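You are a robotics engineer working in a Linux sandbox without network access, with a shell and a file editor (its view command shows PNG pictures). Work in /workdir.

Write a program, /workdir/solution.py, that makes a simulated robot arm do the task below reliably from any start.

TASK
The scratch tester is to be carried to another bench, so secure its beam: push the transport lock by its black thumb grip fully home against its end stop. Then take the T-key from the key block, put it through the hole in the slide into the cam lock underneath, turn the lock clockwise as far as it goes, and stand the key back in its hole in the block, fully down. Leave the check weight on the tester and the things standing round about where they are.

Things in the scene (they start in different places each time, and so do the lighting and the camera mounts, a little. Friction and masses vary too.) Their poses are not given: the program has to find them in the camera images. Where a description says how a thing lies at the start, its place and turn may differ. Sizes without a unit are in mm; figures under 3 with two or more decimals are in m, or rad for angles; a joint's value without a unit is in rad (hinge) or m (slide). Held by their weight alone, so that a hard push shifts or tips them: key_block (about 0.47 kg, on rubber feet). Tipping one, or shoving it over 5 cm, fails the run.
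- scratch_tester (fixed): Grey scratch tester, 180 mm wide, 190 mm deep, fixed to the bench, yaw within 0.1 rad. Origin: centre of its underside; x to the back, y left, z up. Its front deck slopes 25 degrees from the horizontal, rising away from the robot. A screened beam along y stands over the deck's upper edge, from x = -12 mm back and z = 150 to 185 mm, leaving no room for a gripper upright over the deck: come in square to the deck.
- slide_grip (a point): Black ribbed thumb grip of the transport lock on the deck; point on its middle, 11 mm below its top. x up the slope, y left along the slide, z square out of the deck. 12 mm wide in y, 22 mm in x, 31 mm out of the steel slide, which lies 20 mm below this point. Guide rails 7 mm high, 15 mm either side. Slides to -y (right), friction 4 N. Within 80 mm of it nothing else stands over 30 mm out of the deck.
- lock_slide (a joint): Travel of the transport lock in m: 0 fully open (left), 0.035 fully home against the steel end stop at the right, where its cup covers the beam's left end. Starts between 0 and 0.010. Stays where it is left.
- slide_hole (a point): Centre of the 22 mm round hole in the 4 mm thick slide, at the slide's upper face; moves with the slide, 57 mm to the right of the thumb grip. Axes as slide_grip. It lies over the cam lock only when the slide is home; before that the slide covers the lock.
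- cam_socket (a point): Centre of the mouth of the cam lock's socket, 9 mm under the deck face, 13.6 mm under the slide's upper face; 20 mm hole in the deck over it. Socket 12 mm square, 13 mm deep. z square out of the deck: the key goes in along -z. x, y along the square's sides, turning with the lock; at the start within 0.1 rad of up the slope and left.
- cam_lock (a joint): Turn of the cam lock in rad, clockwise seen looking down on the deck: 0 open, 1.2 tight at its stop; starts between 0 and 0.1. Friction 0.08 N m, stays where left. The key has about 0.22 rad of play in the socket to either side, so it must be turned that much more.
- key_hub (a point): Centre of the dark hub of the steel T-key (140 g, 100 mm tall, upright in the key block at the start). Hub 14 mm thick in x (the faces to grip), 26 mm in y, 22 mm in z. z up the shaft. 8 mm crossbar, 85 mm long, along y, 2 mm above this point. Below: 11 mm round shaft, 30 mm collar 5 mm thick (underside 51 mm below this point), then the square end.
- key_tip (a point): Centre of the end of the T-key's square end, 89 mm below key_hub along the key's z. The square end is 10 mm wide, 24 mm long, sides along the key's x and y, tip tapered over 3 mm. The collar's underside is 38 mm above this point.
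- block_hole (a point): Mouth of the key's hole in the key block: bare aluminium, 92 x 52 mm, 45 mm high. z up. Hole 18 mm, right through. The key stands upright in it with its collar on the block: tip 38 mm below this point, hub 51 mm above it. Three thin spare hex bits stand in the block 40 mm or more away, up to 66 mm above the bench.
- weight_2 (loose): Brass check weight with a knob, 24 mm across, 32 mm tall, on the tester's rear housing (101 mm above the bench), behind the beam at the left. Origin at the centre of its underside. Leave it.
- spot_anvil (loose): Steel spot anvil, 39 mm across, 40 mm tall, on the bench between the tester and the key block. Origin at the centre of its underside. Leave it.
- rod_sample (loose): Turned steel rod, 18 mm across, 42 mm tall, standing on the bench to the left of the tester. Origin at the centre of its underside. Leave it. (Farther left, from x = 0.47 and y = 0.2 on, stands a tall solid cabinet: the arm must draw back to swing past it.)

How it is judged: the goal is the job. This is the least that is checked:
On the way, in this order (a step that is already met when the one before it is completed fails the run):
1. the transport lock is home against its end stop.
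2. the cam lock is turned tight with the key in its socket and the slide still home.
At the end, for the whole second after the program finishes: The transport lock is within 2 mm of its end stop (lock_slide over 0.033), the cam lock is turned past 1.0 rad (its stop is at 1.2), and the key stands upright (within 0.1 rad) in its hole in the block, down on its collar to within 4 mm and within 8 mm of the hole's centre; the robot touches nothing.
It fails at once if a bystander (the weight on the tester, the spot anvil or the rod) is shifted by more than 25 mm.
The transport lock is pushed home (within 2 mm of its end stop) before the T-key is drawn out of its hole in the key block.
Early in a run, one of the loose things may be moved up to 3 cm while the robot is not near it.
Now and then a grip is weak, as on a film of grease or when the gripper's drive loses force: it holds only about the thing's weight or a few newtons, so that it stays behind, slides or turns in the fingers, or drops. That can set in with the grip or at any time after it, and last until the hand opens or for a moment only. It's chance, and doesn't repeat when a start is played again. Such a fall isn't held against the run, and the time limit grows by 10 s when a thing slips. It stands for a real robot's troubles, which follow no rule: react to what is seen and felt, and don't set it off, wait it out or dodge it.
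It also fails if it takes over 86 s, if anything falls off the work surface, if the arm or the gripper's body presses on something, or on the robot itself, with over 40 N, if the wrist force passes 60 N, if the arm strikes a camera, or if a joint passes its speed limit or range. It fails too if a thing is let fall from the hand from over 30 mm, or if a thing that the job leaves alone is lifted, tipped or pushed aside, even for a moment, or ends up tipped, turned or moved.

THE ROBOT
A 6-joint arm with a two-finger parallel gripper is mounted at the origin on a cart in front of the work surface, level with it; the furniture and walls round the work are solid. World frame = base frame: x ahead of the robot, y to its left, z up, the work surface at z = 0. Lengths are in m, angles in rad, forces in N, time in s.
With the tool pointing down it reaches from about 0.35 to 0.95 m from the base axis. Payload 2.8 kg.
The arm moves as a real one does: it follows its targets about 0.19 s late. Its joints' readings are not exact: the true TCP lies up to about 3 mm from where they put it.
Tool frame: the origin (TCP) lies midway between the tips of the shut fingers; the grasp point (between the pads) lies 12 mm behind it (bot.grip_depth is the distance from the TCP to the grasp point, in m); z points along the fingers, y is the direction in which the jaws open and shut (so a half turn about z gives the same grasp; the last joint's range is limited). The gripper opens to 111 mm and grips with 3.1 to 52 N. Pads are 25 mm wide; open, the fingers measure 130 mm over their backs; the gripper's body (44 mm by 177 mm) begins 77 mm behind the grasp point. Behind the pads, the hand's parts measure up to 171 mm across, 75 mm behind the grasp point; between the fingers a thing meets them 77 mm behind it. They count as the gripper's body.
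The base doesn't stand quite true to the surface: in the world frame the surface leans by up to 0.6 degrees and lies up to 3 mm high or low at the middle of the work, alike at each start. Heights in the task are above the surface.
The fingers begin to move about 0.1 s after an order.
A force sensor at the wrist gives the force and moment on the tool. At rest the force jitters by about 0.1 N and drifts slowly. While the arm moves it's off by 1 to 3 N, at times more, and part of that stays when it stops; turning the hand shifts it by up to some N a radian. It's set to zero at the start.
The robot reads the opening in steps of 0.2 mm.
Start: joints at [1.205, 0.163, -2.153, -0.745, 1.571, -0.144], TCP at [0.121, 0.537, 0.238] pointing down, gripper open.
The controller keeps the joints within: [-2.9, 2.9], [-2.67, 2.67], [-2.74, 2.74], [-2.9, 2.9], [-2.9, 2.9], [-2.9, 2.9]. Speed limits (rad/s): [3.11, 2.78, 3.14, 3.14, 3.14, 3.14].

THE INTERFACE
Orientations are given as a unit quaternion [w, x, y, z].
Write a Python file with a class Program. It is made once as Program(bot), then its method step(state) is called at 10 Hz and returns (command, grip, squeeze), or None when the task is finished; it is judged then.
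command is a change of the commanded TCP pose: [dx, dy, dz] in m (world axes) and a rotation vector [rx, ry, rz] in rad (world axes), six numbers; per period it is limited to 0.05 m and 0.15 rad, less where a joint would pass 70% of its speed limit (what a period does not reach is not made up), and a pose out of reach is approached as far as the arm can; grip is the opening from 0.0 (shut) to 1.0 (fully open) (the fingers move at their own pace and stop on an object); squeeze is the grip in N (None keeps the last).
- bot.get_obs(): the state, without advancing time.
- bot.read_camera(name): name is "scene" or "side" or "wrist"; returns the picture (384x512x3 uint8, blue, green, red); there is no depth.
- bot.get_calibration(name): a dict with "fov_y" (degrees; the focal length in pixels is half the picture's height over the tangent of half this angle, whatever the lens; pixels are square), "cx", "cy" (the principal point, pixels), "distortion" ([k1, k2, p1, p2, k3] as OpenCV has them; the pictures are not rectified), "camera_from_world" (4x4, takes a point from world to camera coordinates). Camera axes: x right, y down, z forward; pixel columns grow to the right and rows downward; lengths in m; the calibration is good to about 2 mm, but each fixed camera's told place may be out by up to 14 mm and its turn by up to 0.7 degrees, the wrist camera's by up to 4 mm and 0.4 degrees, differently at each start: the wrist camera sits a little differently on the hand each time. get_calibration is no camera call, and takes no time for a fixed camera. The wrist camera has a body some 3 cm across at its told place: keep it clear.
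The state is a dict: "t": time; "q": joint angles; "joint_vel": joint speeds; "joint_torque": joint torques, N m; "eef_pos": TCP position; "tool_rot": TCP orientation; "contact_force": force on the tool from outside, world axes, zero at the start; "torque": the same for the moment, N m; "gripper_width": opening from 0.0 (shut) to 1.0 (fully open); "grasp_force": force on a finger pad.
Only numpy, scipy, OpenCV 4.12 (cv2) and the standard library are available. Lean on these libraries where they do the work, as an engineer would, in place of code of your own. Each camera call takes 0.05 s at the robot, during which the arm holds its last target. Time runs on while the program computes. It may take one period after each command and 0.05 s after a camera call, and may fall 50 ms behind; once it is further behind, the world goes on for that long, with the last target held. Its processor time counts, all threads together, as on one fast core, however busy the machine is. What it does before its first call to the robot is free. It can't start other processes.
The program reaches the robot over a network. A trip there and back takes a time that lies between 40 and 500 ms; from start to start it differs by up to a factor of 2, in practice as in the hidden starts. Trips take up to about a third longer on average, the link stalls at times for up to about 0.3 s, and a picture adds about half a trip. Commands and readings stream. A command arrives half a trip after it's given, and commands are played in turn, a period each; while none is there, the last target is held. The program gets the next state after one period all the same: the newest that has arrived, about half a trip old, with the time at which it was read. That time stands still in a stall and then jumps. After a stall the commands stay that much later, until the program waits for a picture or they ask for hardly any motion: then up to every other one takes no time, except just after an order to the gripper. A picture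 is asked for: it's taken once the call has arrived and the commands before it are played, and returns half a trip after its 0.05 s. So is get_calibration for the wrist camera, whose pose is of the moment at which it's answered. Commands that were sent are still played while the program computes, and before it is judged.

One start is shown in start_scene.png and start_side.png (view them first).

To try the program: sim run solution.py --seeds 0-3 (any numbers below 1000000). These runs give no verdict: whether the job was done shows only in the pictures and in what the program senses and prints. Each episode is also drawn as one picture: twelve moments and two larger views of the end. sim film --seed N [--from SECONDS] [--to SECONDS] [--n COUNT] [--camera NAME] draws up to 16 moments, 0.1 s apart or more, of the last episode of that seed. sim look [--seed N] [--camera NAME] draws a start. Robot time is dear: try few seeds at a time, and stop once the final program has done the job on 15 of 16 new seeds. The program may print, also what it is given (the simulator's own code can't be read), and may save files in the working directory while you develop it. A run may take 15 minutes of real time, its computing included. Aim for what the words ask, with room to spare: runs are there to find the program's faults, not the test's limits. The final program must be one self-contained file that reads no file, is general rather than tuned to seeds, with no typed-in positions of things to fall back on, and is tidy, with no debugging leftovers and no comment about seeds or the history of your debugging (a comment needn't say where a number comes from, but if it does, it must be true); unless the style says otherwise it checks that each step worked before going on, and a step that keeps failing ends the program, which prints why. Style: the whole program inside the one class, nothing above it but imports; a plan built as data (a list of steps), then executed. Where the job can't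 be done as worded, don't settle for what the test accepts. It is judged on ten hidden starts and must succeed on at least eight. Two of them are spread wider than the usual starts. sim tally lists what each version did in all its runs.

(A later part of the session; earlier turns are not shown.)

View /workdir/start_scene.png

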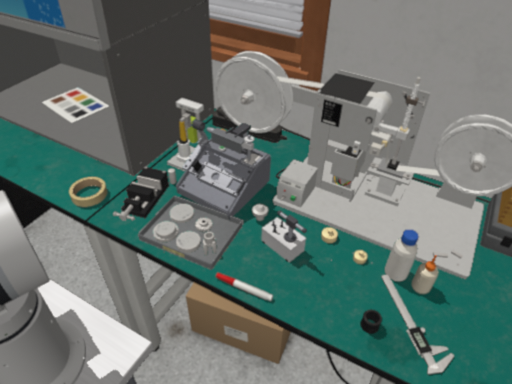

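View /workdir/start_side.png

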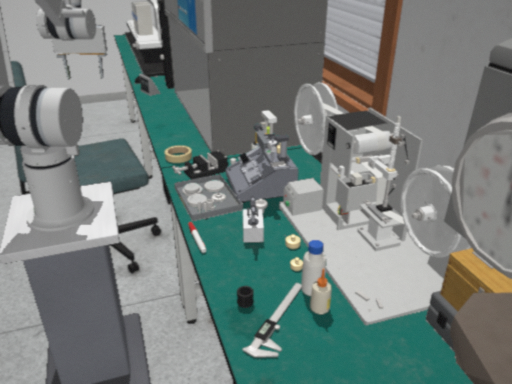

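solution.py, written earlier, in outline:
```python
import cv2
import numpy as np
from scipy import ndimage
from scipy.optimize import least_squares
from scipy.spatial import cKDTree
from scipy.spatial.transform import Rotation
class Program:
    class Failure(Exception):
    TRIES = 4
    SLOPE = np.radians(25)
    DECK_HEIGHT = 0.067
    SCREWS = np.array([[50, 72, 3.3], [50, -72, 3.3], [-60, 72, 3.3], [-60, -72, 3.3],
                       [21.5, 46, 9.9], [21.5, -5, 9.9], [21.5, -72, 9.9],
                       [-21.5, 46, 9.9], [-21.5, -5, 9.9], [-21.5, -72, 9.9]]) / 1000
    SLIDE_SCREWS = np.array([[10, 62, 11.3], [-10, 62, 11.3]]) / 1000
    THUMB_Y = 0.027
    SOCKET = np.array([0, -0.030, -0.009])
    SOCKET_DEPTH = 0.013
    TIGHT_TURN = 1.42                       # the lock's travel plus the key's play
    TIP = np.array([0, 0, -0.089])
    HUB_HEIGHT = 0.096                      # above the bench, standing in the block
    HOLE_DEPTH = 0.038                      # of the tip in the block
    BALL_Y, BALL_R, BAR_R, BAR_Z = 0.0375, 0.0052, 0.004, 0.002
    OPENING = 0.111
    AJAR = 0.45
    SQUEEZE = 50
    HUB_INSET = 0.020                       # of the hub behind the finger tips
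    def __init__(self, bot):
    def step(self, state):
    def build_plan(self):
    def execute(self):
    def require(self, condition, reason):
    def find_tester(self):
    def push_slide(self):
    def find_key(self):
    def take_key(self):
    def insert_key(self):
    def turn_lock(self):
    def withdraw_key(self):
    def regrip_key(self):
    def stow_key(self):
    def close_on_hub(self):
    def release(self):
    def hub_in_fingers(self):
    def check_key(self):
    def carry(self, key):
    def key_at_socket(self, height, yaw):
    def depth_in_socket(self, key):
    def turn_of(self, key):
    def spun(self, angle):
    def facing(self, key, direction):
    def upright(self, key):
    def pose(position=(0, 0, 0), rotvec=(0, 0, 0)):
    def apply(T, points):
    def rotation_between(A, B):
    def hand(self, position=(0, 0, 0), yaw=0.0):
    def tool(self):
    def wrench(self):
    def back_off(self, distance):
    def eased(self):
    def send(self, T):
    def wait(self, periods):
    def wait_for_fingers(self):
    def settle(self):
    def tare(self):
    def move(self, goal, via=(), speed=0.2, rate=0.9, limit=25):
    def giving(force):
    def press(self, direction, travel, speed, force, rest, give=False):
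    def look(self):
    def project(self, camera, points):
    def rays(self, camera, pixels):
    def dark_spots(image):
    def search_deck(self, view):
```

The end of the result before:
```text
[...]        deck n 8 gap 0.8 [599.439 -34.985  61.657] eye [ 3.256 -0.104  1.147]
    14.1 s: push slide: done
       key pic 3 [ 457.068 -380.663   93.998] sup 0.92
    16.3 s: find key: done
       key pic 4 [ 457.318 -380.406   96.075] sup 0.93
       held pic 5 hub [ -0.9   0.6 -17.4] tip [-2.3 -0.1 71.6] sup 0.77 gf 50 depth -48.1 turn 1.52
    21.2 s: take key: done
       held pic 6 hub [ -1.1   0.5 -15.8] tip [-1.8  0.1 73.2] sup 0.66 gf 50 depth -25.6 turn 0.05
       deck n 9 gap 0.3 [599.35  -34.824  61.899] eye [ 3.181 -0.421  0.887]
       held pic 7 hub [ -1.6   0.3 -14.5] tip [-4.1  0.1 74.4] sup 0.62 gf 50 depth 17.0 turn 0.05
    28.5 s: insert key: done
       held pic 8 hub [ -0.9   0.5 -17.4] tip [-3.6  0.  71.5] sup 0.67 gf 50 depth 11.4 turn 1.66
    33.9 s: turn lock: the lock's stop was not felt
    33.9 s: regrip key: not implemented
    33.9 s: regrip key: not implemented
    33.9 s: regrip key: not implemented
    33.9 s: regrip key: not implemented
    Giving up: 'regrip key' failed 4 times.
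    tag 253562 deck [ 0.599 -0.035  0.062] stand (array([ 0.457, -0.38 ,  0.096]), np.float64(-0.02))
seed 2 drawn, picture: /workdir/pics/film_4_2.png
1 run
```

```bash
cd /workdir; cat > an.py <<'E'
import pickle,sys
from solution import *
np.set_printoptions(precision=2,suppress=True,linewidth=170)
D=pickle.load(open('d/run_%s.pkl'%sys.argv[1],'rb'));s=Program.__new__(Program);s.K=D['K'];s.lens=D['lens'];s.eye=D['eye'];s.deck=D['deck'];P=D['pics']
if sys.argv[2]=='log':
  F=s.deck if len(sys.argv)<6 else D['stand'];I=np.linalg.inv(F)
  for st,T,g,k in D['log']:
    if float(sys.argv[3])<=st['t']<=float(sys.argv[4]):
        s.state=st;A=I@s.tool();B=I@T
        print('%.2f'%st['t'],A[:3,3]*1000,B[:3,3]*1000,'yaw %.3f %.3f'%(np.arctan2(A[1,0],A[0,0]),np.arctan2(B[1,0],B[0,0])),'F',(I[:3,:3]@st['contact_force']).round(1),'M',I[:3,:3]@st['torque'],'w %.1f gf %.0f'%(st['gripper_width']*111,st['grasp_force']),k)
else:
  out=[]
  for i in map(int,sys.argv[3:]):
    v=P[i];z=3 if sys.argv[2]=='zoom' else 1.5;im=cv2.resize(v['image'],None,fx=z,fy=z,interpolation=cv2.INTER_CUBIC)
    if i+1<len(P) and P[i+1]['held'] is not None and v['held'] is not None and z==3:
        cam=np.linalg.inv(P[i+1]['held'])@v['eye']
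        for p in s.project(cam,s.key_outline(cam)[0]):cv2.circle(im,tuple(np.round(p*z+(z-1)/2).astype(int)),1,(0,0,255),-1)
    out.append(im[400:,500:1000] if z==3 else im)
  n=4 if z==3 else 2
  while len(out)>n and len(out)%n: out.append(out[0]*0)
  cv2.imwrite('d/a.png',np.vstack([np.hstack(out[i:i+n]) for i in range(0,len(out),n)]))
E
python3 an.py 253562 log 25 34; python3 an.py 253562 zoom 5 6 7 8
```

View /workdir/d/a.png

```text
25.01 [  2.07 -29.48  86.1 ] [  1.27 -29.66  71.55] yaw -0.048 -0.047 F [-0.6  0.7 -0.7] M [-0.01  0.42 -0.02] w 13.7 gf 50 held
25.11 [  1.87 -29.58  82.25] [  1.27 -29.66  70.2 ] yaw -0.048 -0.047 F [-1.1 -0.3 -1.5] M [ 0.01  0.42 -0.  ] w 13.7 gf 50 held
25.21 [  1.38 -29.58  77.75] [  1.27 -29.66  70.2 ] yaw -0.048 -0.047 F [-0.7  0.1 -1.4] M [-0.    0.43 -0.01] w 13.7 gf 50 held
25.31 [  1.12 -29.07  73.94] [  1.27 -29.66  70.2 ] yaw -0.047 -0.047 F [-1.   0.1 -2.1] M [-0.02  0.42  0.  ] w 13.7 gf 50 held
25.41 [  1.09 -28.97  71.56] [  1.27 -29.66  70.2 ] yaw -0.047 -0.047 F [-1.1  0.1 -1. ] M [-0.    0.42 -0.02] w 13.7 gf 50 held
25.51 [  1.3  -29.    70.81] [  1.27 -29.66  69.1 ] yaw -0.047 -0.047 F [-0.9 -0.3 -0.4] M [-0.    0.43  0.  ] w 13.7 gf 50 held
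25.61 [  1.64 -29.03  70.86] [  1.27 -29.66  68.  ] yaw -0.047 -0.047 F [-0.8 -0.2 -0.6] M [ 0.    0.42 -0.  ] w 13.7 gf 50 held
25.71 [  1.82 -29.09  70.9 ] [  1.27 -29.66  66.9 ] yaw -0.047 -0.047 F [-0.8 -0.4 -0.4] M [-0.    0.43  0.01] w 13.7 gf 50 held
25.81 [  2.18 -29.18  70.67] [  1.27 -29.66  65.8 ] yaw -0.047 -0.047 F [-0.7 -0.1 -0.6] M [-0.02  0.4  -0.  ] w 13.7 gf 50 held
25.91 [  1.96 -29.21  69.5 ] [  1.27 -29.66  64.7 ] yaw -0.047 -0.047 F [-0.6 -0.5 -1.2] M [-0.    0.41 -0.  ] w 13.7 gf 50 held
26.01 [  1.64 -29.29  68.09] [  1.27 -29.66  63.6 ] yaw -0.047 -0.047 F [-0.5 -0.2 -1. ] M [-0.    0.44 -0.01] w 13.7 gf 50 held
26.11 [  1.58 -29.33  66.92] [  1.27 -29.66  62.5 ] yaw -0.047 -0.047 F [-0.5 -0.7 -0.8] M [0.01 0.42 0.  ] w 13.7 gf 50 held
26.21 [  1.6  -29.43  65.86] [  1.27 -29.66  61.4 ] yaw -0.047 -0.047 F [-0.5 -0.3 -0.7] M [ 0.    0.43 -0.  ] w 13.7 gf 50 held
26.31 [  1.65 -29.54  64.82] [  1.27 -29.66  60.3 ] yaw -0.047 -0.047 F [-1.  -0.7 -1. ] M [ 0.02  0.43 -0.02] w 13.7 gf 50 held
26.41 [  1.68 -29.54  63.74] [  1.27 -29.66  59.2 ] yaw -0.047 -0.047 F [-0.7 -0.7 -0.8] M [-0.03  0.43 -0.01] w 13.7 gf 50 held
26.51 [  1.66 -29.04  62.63] [  1.27 -29.66  58.1 ] yaw -0.046 -0.047 F [-0.8 -0.3 -1. ] M [ 0.    0.42 -0.  ] w 13.7 gf 50 held
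26.61 [  1.69 -28.85  61.53] [  1.27 -29.66  57.  ] yaw -0.046 -0.047 F [-0.5 -0.2 -1.2] M [-0.01  0.43  0.01] w 13.7 gf 50 held
26.71 [  1.72 -28.88  60.44] [  1.27 -29.66  55.9 ] yaw -0.046 -0.047 F [-0.9 -0.5 -1.2] M [ 0.01  0.41 -0.01] w 13.7 gf 50 held
26.81 [  1.6  -28.95  59.3 ] [  1.27 -29.66  54.8 ] yaw -0.046 -0.047 F [-2.  -1.   0.8] M [-0.    0.69  0.01] w 13.7 gf 50 held
26.91 [  1.36 -28.96  58.14] [  1.27 -29.66  53.7 ] yaw -0.047 -0.047 F [-3.1 -0.5 -0.8] M [0.01 1.04 0.01] w 13.7 gf 50 held
27.01 [  1.22 -28.99  56.92] [  1.24 -29.66  52.6 ] yaw -0.047 -0.047 F [-3.7 -0.1 -0.6] M [-0.03  1.12  0.01] w 13.7 gf 50 held
27.11 [  1.28 -29.01  55.83] [  1.2  -29.66  51.5 ] yaw -0.047 -0.047 F [-4.  -0.5 -0.7] M [-0.04  1.23  0.  ] w 13.7 gf 50 held
27.21 [  1.33 -28.98  54.75] [  1.16 -29.67  50.4 ] yaw -0.047 -0.047 F [-3.9 -0.5 -0.9] M [-0.06  1.36  0.02] w 13.7 gf 50 held
27.31 [  1.38 -29.    53.69] [  1.09 -29.67  49.3 ] yaw -0.047 -0.047 F [-4.6 -0.3 -0.1] M [-0.08  1.44  0.01] w 13.7 gf 50 held
27.41 [  1.38 -29.09  52.61] [  1.01 -29.67  48.2 ] yaw -0.047 -0.047 F [-5.  -0.2  0.1] M [0.02 1.48 0.01] w 13.7 gf 50 held
27.51 [  1.37 -29.14  51.53] [  0.93 -29.66  47.1 ] yaw -0.047 -0.047 F [-5.  -0.2  0. ] M [0.02 1.53 0.02] w 13.7 gf 50 held
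27.61 [  1.38 -29.18  50.47] [  0.83 -29.68  46.  ] yaw -0.047 -0.047 F [-5.2 -0.8 -0.3] M [0.02 1.54 0.02] w 13.7 gf 50 held
27.71 [  1.34 -29.23  49.39] [  0.97 -29.56  47.14] yaw -0.047 -0.047 F [-4.5  0.   0. ] M [0.01 1.55 0.03] w 13.7 gf 50 held
27.81 [  1.34 -29.22  48.35] [  1.21 -29.34  49.25] yaw -0.047 -0.047 F [-5.2 -0.7  4.5] M [0.03 1.62 0.02] w 13.7 gf 50 held
27.91 [  1.84 -29.3   48.17] [  1.34 -29.23  50.39] yaw -0.047 -0.047 F [-8.6  0.2 17.1] M [0.11 2.54 0.03] w 13.7 gf 50 held
28.01 [  1.88 -29.24  48.18] [  1.34 -29.23  50.39] yaw -0.047 -0.047 F [-8.8  0.1 17. ] M [0.09 2.58 0.03] w 13.7 gf 50 held
28.11 [  1.86 -29.2   48.19] [  1.34 -29.23  50.39] yaw -0.047 -0.047 F [-8.9 -0.1 17.4] M [0.07 2.56 0.04] w 13.7 gf 50 held
28.21 [  1.91 -29.21  48.23] [  1.34 -29.23  50.39] yaw -0.047 -0.047 F [-8.9 -0.3 13.9] M [0.02 2.62 0.03] w 13.7 gf 50 held
28.31 [  2.03 -29.15  48.43] [  1.34 -29.23  50.39] yaw -0.047 -0.047 F [-9.3 -0.1 -1.1] M [0.06 2.6  0.04] w 13.7 gf 50 held in socket
28.59 [  2.12 -29.14  48.47] [  1.34 -29.23  50.39] yaw -0.047 -0.047 F [-8.9 -0.2 -2.2] M [0.05 2.61 0.03] w 13.7 gf 50 held in socket
28.69 [  2.12 -29.16  48.5 ] [  1.34 -29.23  50.39] yaw -0.047 -0.047 F [-8.8 -0.  -2.2] M [0.03 2.6  0.04] w 13.7 gf 50 held in socket
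28.79 [  2.09 -29.2   48.46] [  1.35 -29.48  50.39] yaw -0.047 -0.117 F [-8.7 -0.  -2. ] M [0.05 2.59 0.03] w 13.7 gf 50 held in socket
28.89 [  2.1  -29.16  48.48] [  1.34 -29.72  50.39] yaw -0.047 -0.187 F [-8.7 -0.1 -2.3] M [0.02 2.61 0.02] w 13.7 gf 50 held in socket
28.99 [  2.1  -29.15  48.49] [  1.31 -29.97  50.39] yaw -0.053 -0.257 F [-8.3  0.3 -1.6] M [0.07 2.63 0.03] w 13.7 gf 50 held in socket
29.09 [  2.09 -29.1   48.48] [  1.26 -30.22  50.39] yaw -0.089 -0.327 F [-9.7 -0.2 -1.3] M [0.18 2.84 0.07] w 13.7 gf 50 held in socket
29.19 [  1.98 -29.3   48.4 ] [  1.17 -30.47  50.52] yaw -0.146 -0.397 F [-9.7 -0.4  3.3] M [0.14 2.9  0.05] w 13.7 gf 50 held in socket
29.29 [  1.99 -29.44  48.46] [  1.09 -30.7   50.53] yaw -0.210 -0.467 F [-10.   -0.4  -0.3] M [0.05 2.82 0.06] w 13.7 gf 50 held in socket
29.39 [  1.94 -29.61  48.47] [  0.99 -30.93  50.53] yaw -0.278 -0.537 F [-8.8 -0.7 -0.8] M [-0.    2.86  0.04] w 13.7 gf 50 held in socket
29.49 [  1.93 -29.62  48.49] [  0.88 -31.16  50.53] yaw -0.347 -0.607 F [-8.4  0.  -1.7] M [0.07 2.79 0.09] w 13.7 gf 50 held in socket
29.59 [  1.86 -29.74  48.48] [  0.75 -31.37  50.53] yaw -0.417 -0.677 F [-8.9 -0.4 -1.6] M [0.12 2.74 0.1 ] w 13.7 gf 50 held in socket
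29.69 [  1.89 -29.75  48.49] [  0.61 -31.58  50.53] yaw -0.487 -0.747 F [-9.6  1.1 -1.6] M [0.19 2.72 0.09] w 13.7 gf 50 held in socket
29.79 [  1.87 -29.82  48.49] [  0.45 -31.77  50.53] yaw -0.556 -0.817 F [-9.9  0.2 -2.4] M [0.23 2.71 0.1 ] w 13.7 gf 50 held in socket
29.89 [  1.87 -29.85  48.52] [  0.28 -31.95  50.53] yaw -0.626 -0.887 F [-10.4  -0.   -1.9] M [0.22 2.69 0.1 ] w 13.7 gf 50 held in socket
29.99 [  1.83 -29.93  48.51] [  0.1  -32.12  50.53] yaw -0.696 -0.957 F [-9.3 -0.7 -2.4] M [0.29 2.66 0.09] w 13.7 gf 50 held in socket
30.09 [  1.83 -29.95  48.53] [ -0.09 -32.28  50.53] yaw -0.765 -1.027 F [-9.5  0.  -3.2] M [0.3  2.65 0.08] w 13.7 gf 50 held in socket
30.19 [  1.8  -30.    48.53] [ -0.3  -32.42  50.53] yaw -0.835 -1.097 F [-9.9  1.  -2.6] M [0.33 2.63 0.09] w 13.7 gf 50 held in socket
30.29 [  1.79 -30.06  48.53] [ -0.51 -32.55  50.53] yaw -0.905 -1.167 F [-8.9  1.5 -3.2] M [0.34 2.63 0.09] w 13.7 gf 50 held in socket
30.39 [  1.73 -30.04  48.52] [ -0.73 -32.66  50.53] yaw -0.975 -1.237 F [-9.5  0.8 -2.8] M [0.34 2.65 0.09] w 13.7 gf 50 held in socket
30.49 [  1.72 -30.06  48.54] [ -0.96 -32.76  50.53] yaw -1.044 -1.307 F [-9.3  0.6 -2.1] M [0.34 2.65 0.1 ] w 13.7 gf 50 held in socket
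30.59 [  1.72 -30.05  48.54] [ -1.01 -32.78  50.53] yaw -1.114 -1.322 F [-8.9  1.2 -3.2] M [0.34 2.67 0.08] w 13.7 gf 50 held in socket
30.69 [  1.69 -30.08  48.55] [ -1.06 -32.8   50.53] yaw -1.184 -1.337 F [-10.3   0.9  -1.9] M [0.34 2.69 0.08] w 13.7 gf 50 held in socket
30.79 [  1.7  -30.1   48.56] [ -1.11 -32.82  50.53] yaw -1.249 -1.352 F [-9.7  0.8 -2.8] M [0.29 2.71 0.08] w 13.7 gf 50 held in socket
30.89 [  1.67 -30.05  48.56] [ -1.16 -32.83  50.53] yaw -1.290 -1.367 F [-9.7  0.6 -2.7] M [0.29 2.73 0.08] w 13.7 gf 50 held in socket
30.99 [  1.69 -30.07  48.57] [ -1.21 -32.85  50.53] yaw -1.316 -1.382 F [-9.5  0.4 -2.6] M [0.29 2.74 0.09] w 13.7 gf 50 held in socket
31.09 [  1.53 -30.09  48.55] [ -1.27 -32.86  50.53] yaw -1.335 -1.397 F [-8.9  0.5 -2.4] M [0.25 2.56 0.08] w 13.7 gf 50 held in socket
31.19 [  1.3  -30.04  48.59] [ -1.31 -32.88  50.51] yaw -1.351 -1.412 F [-7.5  0.3 -4.2] M [0.19 2.2  0.06] w 13.7 gf 50 held in socket
31.29 [  0.91 -29.95  48.66] [ -1.25 -32.9   50.43] yaw -1.367 -1.427 F [-4.5 -0.3 -5.2] M [0.06 1.44 0.08] w 13.7 gf 50 held in socket
31.39 [  0.6  -29.85  49.54] [ -1.13 -32.92  50.31] yaw -1.382 -1.442 F [-2.8 -0.4 -6.1] M [-0.1   0.98  0.07] w 13.7 gf 50 held in socket
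31.49 [  0.55 -29.76  50.61] [ -1.   -32.96  50.18] yaw -1.397 -1.457 F [-2.5 -0.8 -6.4] M [-0.21  0.89  0.08] w 13.7 gf 50 held in socket
31.59 [  0.42 -30.39  51.1 ] [ -0.84 -32.91  50.02] yaw -1.413 -1.472 F [-1.8  2.  -7. ] M [0.72 0.62 0.08] w 13.7 gf 50 held in socket
31.69 [  0.19 -30.91  51.11] [ -0.64 -32.74  49.93] yaw -1.429 -1.487 F [-0.8  5.5 -5. ] M [1.5  0.4  0.07] w 13.7 gf 50 held in socket
31.79 [  0.22 -31.14  51.15] [ -0.42 -32.54  49.85] yaw -1.445 -1.502 F [-0.3  6.3 -4.3] M [1.82 0.35 0.07] w 13.7 gf 50 held in socket
31.89 [  0.16 -31.15  51.1 ] [ -0.2  -32.32  49.81] yaw -1.460 -1.517 F [-0.4  7.1 -3.1] M [1.79 0.3  0.07] w 13.7 gf 50 held in socket
31.99 [  0.13 -31.14  51.08] [  0.02 -32.11  49.8 ] yaw -1.475 -1.532 F [-0.3  6.7 -2.3] M [1.77 0.27 0.08] w 13.7 gf 50 held in socket
32.09 [  0.11 -31.15  51.07] [  0.25 -31.91  49.82] yaw -1.491 -1.547 F [-0.2  6.2 -1.3] M [1.77 0.21 0.08] w 13.7 gf 50 held in socket
32.19 [  0.09 -31.16  51.07] [  0.5  -31.69  49.84] yaw -1.506 -1.562 F [ 0.4  7.1 -1.5] M [1.75 0.15 0.08] w 13.7 gf 50 held in socket
32.29 [  0.06 -31.13  51.05] [  0.76 -31.47  49.87] yaw -1.522 -1.577 F [ 0.8  6.6 -1.1] M [1.76 0.09 0.07] w 13.7 gf 50 held in socket
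32.39 [  0.04 -31.11  51.07] [  1.01 -31.24  49.9 ] yaw -1.537 -1.592 F [ 0.6  7.  -1.1] M [1.76 0.02 0.08] w 13.7 gf 50 held in socket
32.48 [  0.04 -31.14  51.08] [  1.27 -31.03  49.93] yaw -1.550 -1.607 F [ 0.8  6.5 -1. ] M [ 1.72 -0.05  0.08] w 13.7 gf 50 held in socket
32.59 [  0.01 -31.12  51.09] [  1.54 -30.84  49.96] yaw -1.568 -1.622 F [ 1.   5.9 -1.3] M [ 1.71 -0.13  0.09] w 13.7 gf 50 held in socket
32.69 [ -0.03 -31.11  51.09] [  1.82 -30.63  49.95] yaw -1.583 -1.637 F [ 1.5  6.3 -2.2] M [ 1.7  -0.21  0.1 ] w 13.7 gf 50 held in socket
32.79 [ -0.06 -31.11  51.09] [  2.13 -30.43  49.94] yaw -1.596 -1.652 F [ 2.1  6.2 -2.3] M [ 1.67 -0.24  0.14] w 13.7 gf 50 held in socket
32.89 [ -0.03 -31.08  51.14] [  2.41 -30.22  49.93] yaw -1.611 -1.667 F [ 1.4  6.3 -2.3] M [ 1.65 -0.33  0.13] w 13.7 gf 50 held in socket
32.99 [ -0.07 -31.14  51.12] [  2.72 -30.01  49.92] yaw -1.626 -1.682 F [ 2.1  6.1 -2.3] M [ 1.65 -0.37  0.14] w 13.7 gf 50 held in socket
33.09 [ -0.1  -31.09  51.14] [  2.78 -30.01  49.92] yaw -1.641 -1.667 F [ 2.   6.5 -2.1] M [ 1.64 -0.46  0.16] w 13.7 gf 50 held in socket
33.19 [ -0.11 -31.11  51.15] [  2.83 -30.01  49.92] yaw -1.657 -1.652 F [ 2.9  5.9 -2.6] M [ 1.66 -0.51  0.15] w 13.7 gf 50 held in socket
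33.29 [ -0.03 -31.1   51.16] [  2.83 -30.01  49.92] yaw -1.671 -1.652 F [ 1.9  6.3 -2. ] M [ 1.67 -0.34  0.15] w 13.7 gf 50 held in socket
33.39 [  0.27 -31.15  51.13] [  2.83 -30.01  49.92] yaw -1.675 -1.652 F [0.7 6.6 0.2] M [1.75 0.06 0.14] w 13.7 gf 50 held in socket
33.49 [  0.3  -31.13  51.12] [  2.83 -30.01  49.92] yaw -1.671 -1.652 F [0.5 6.5 0.7] M [1.74 0.09 0.09] w 13.7 gf 50 held in socket
33.59 [  0.31 -31.16  51.1 ] [  2.83 -30.01  49.92] yaw -1.665 -1.652 F [-0.2  6.7  0.6] M [1.76 0.14 0.1 ] w 13.7 gf 50 held in socket
33.69 [  0.33 -31.15  51.11] [  2.83 -30.01  49.92] yaw -1.663 -1.652 F [-0.1  6.5  1.1] M [1.75 0.15 0.09] w 13.7 gf 50 loose in socket
```

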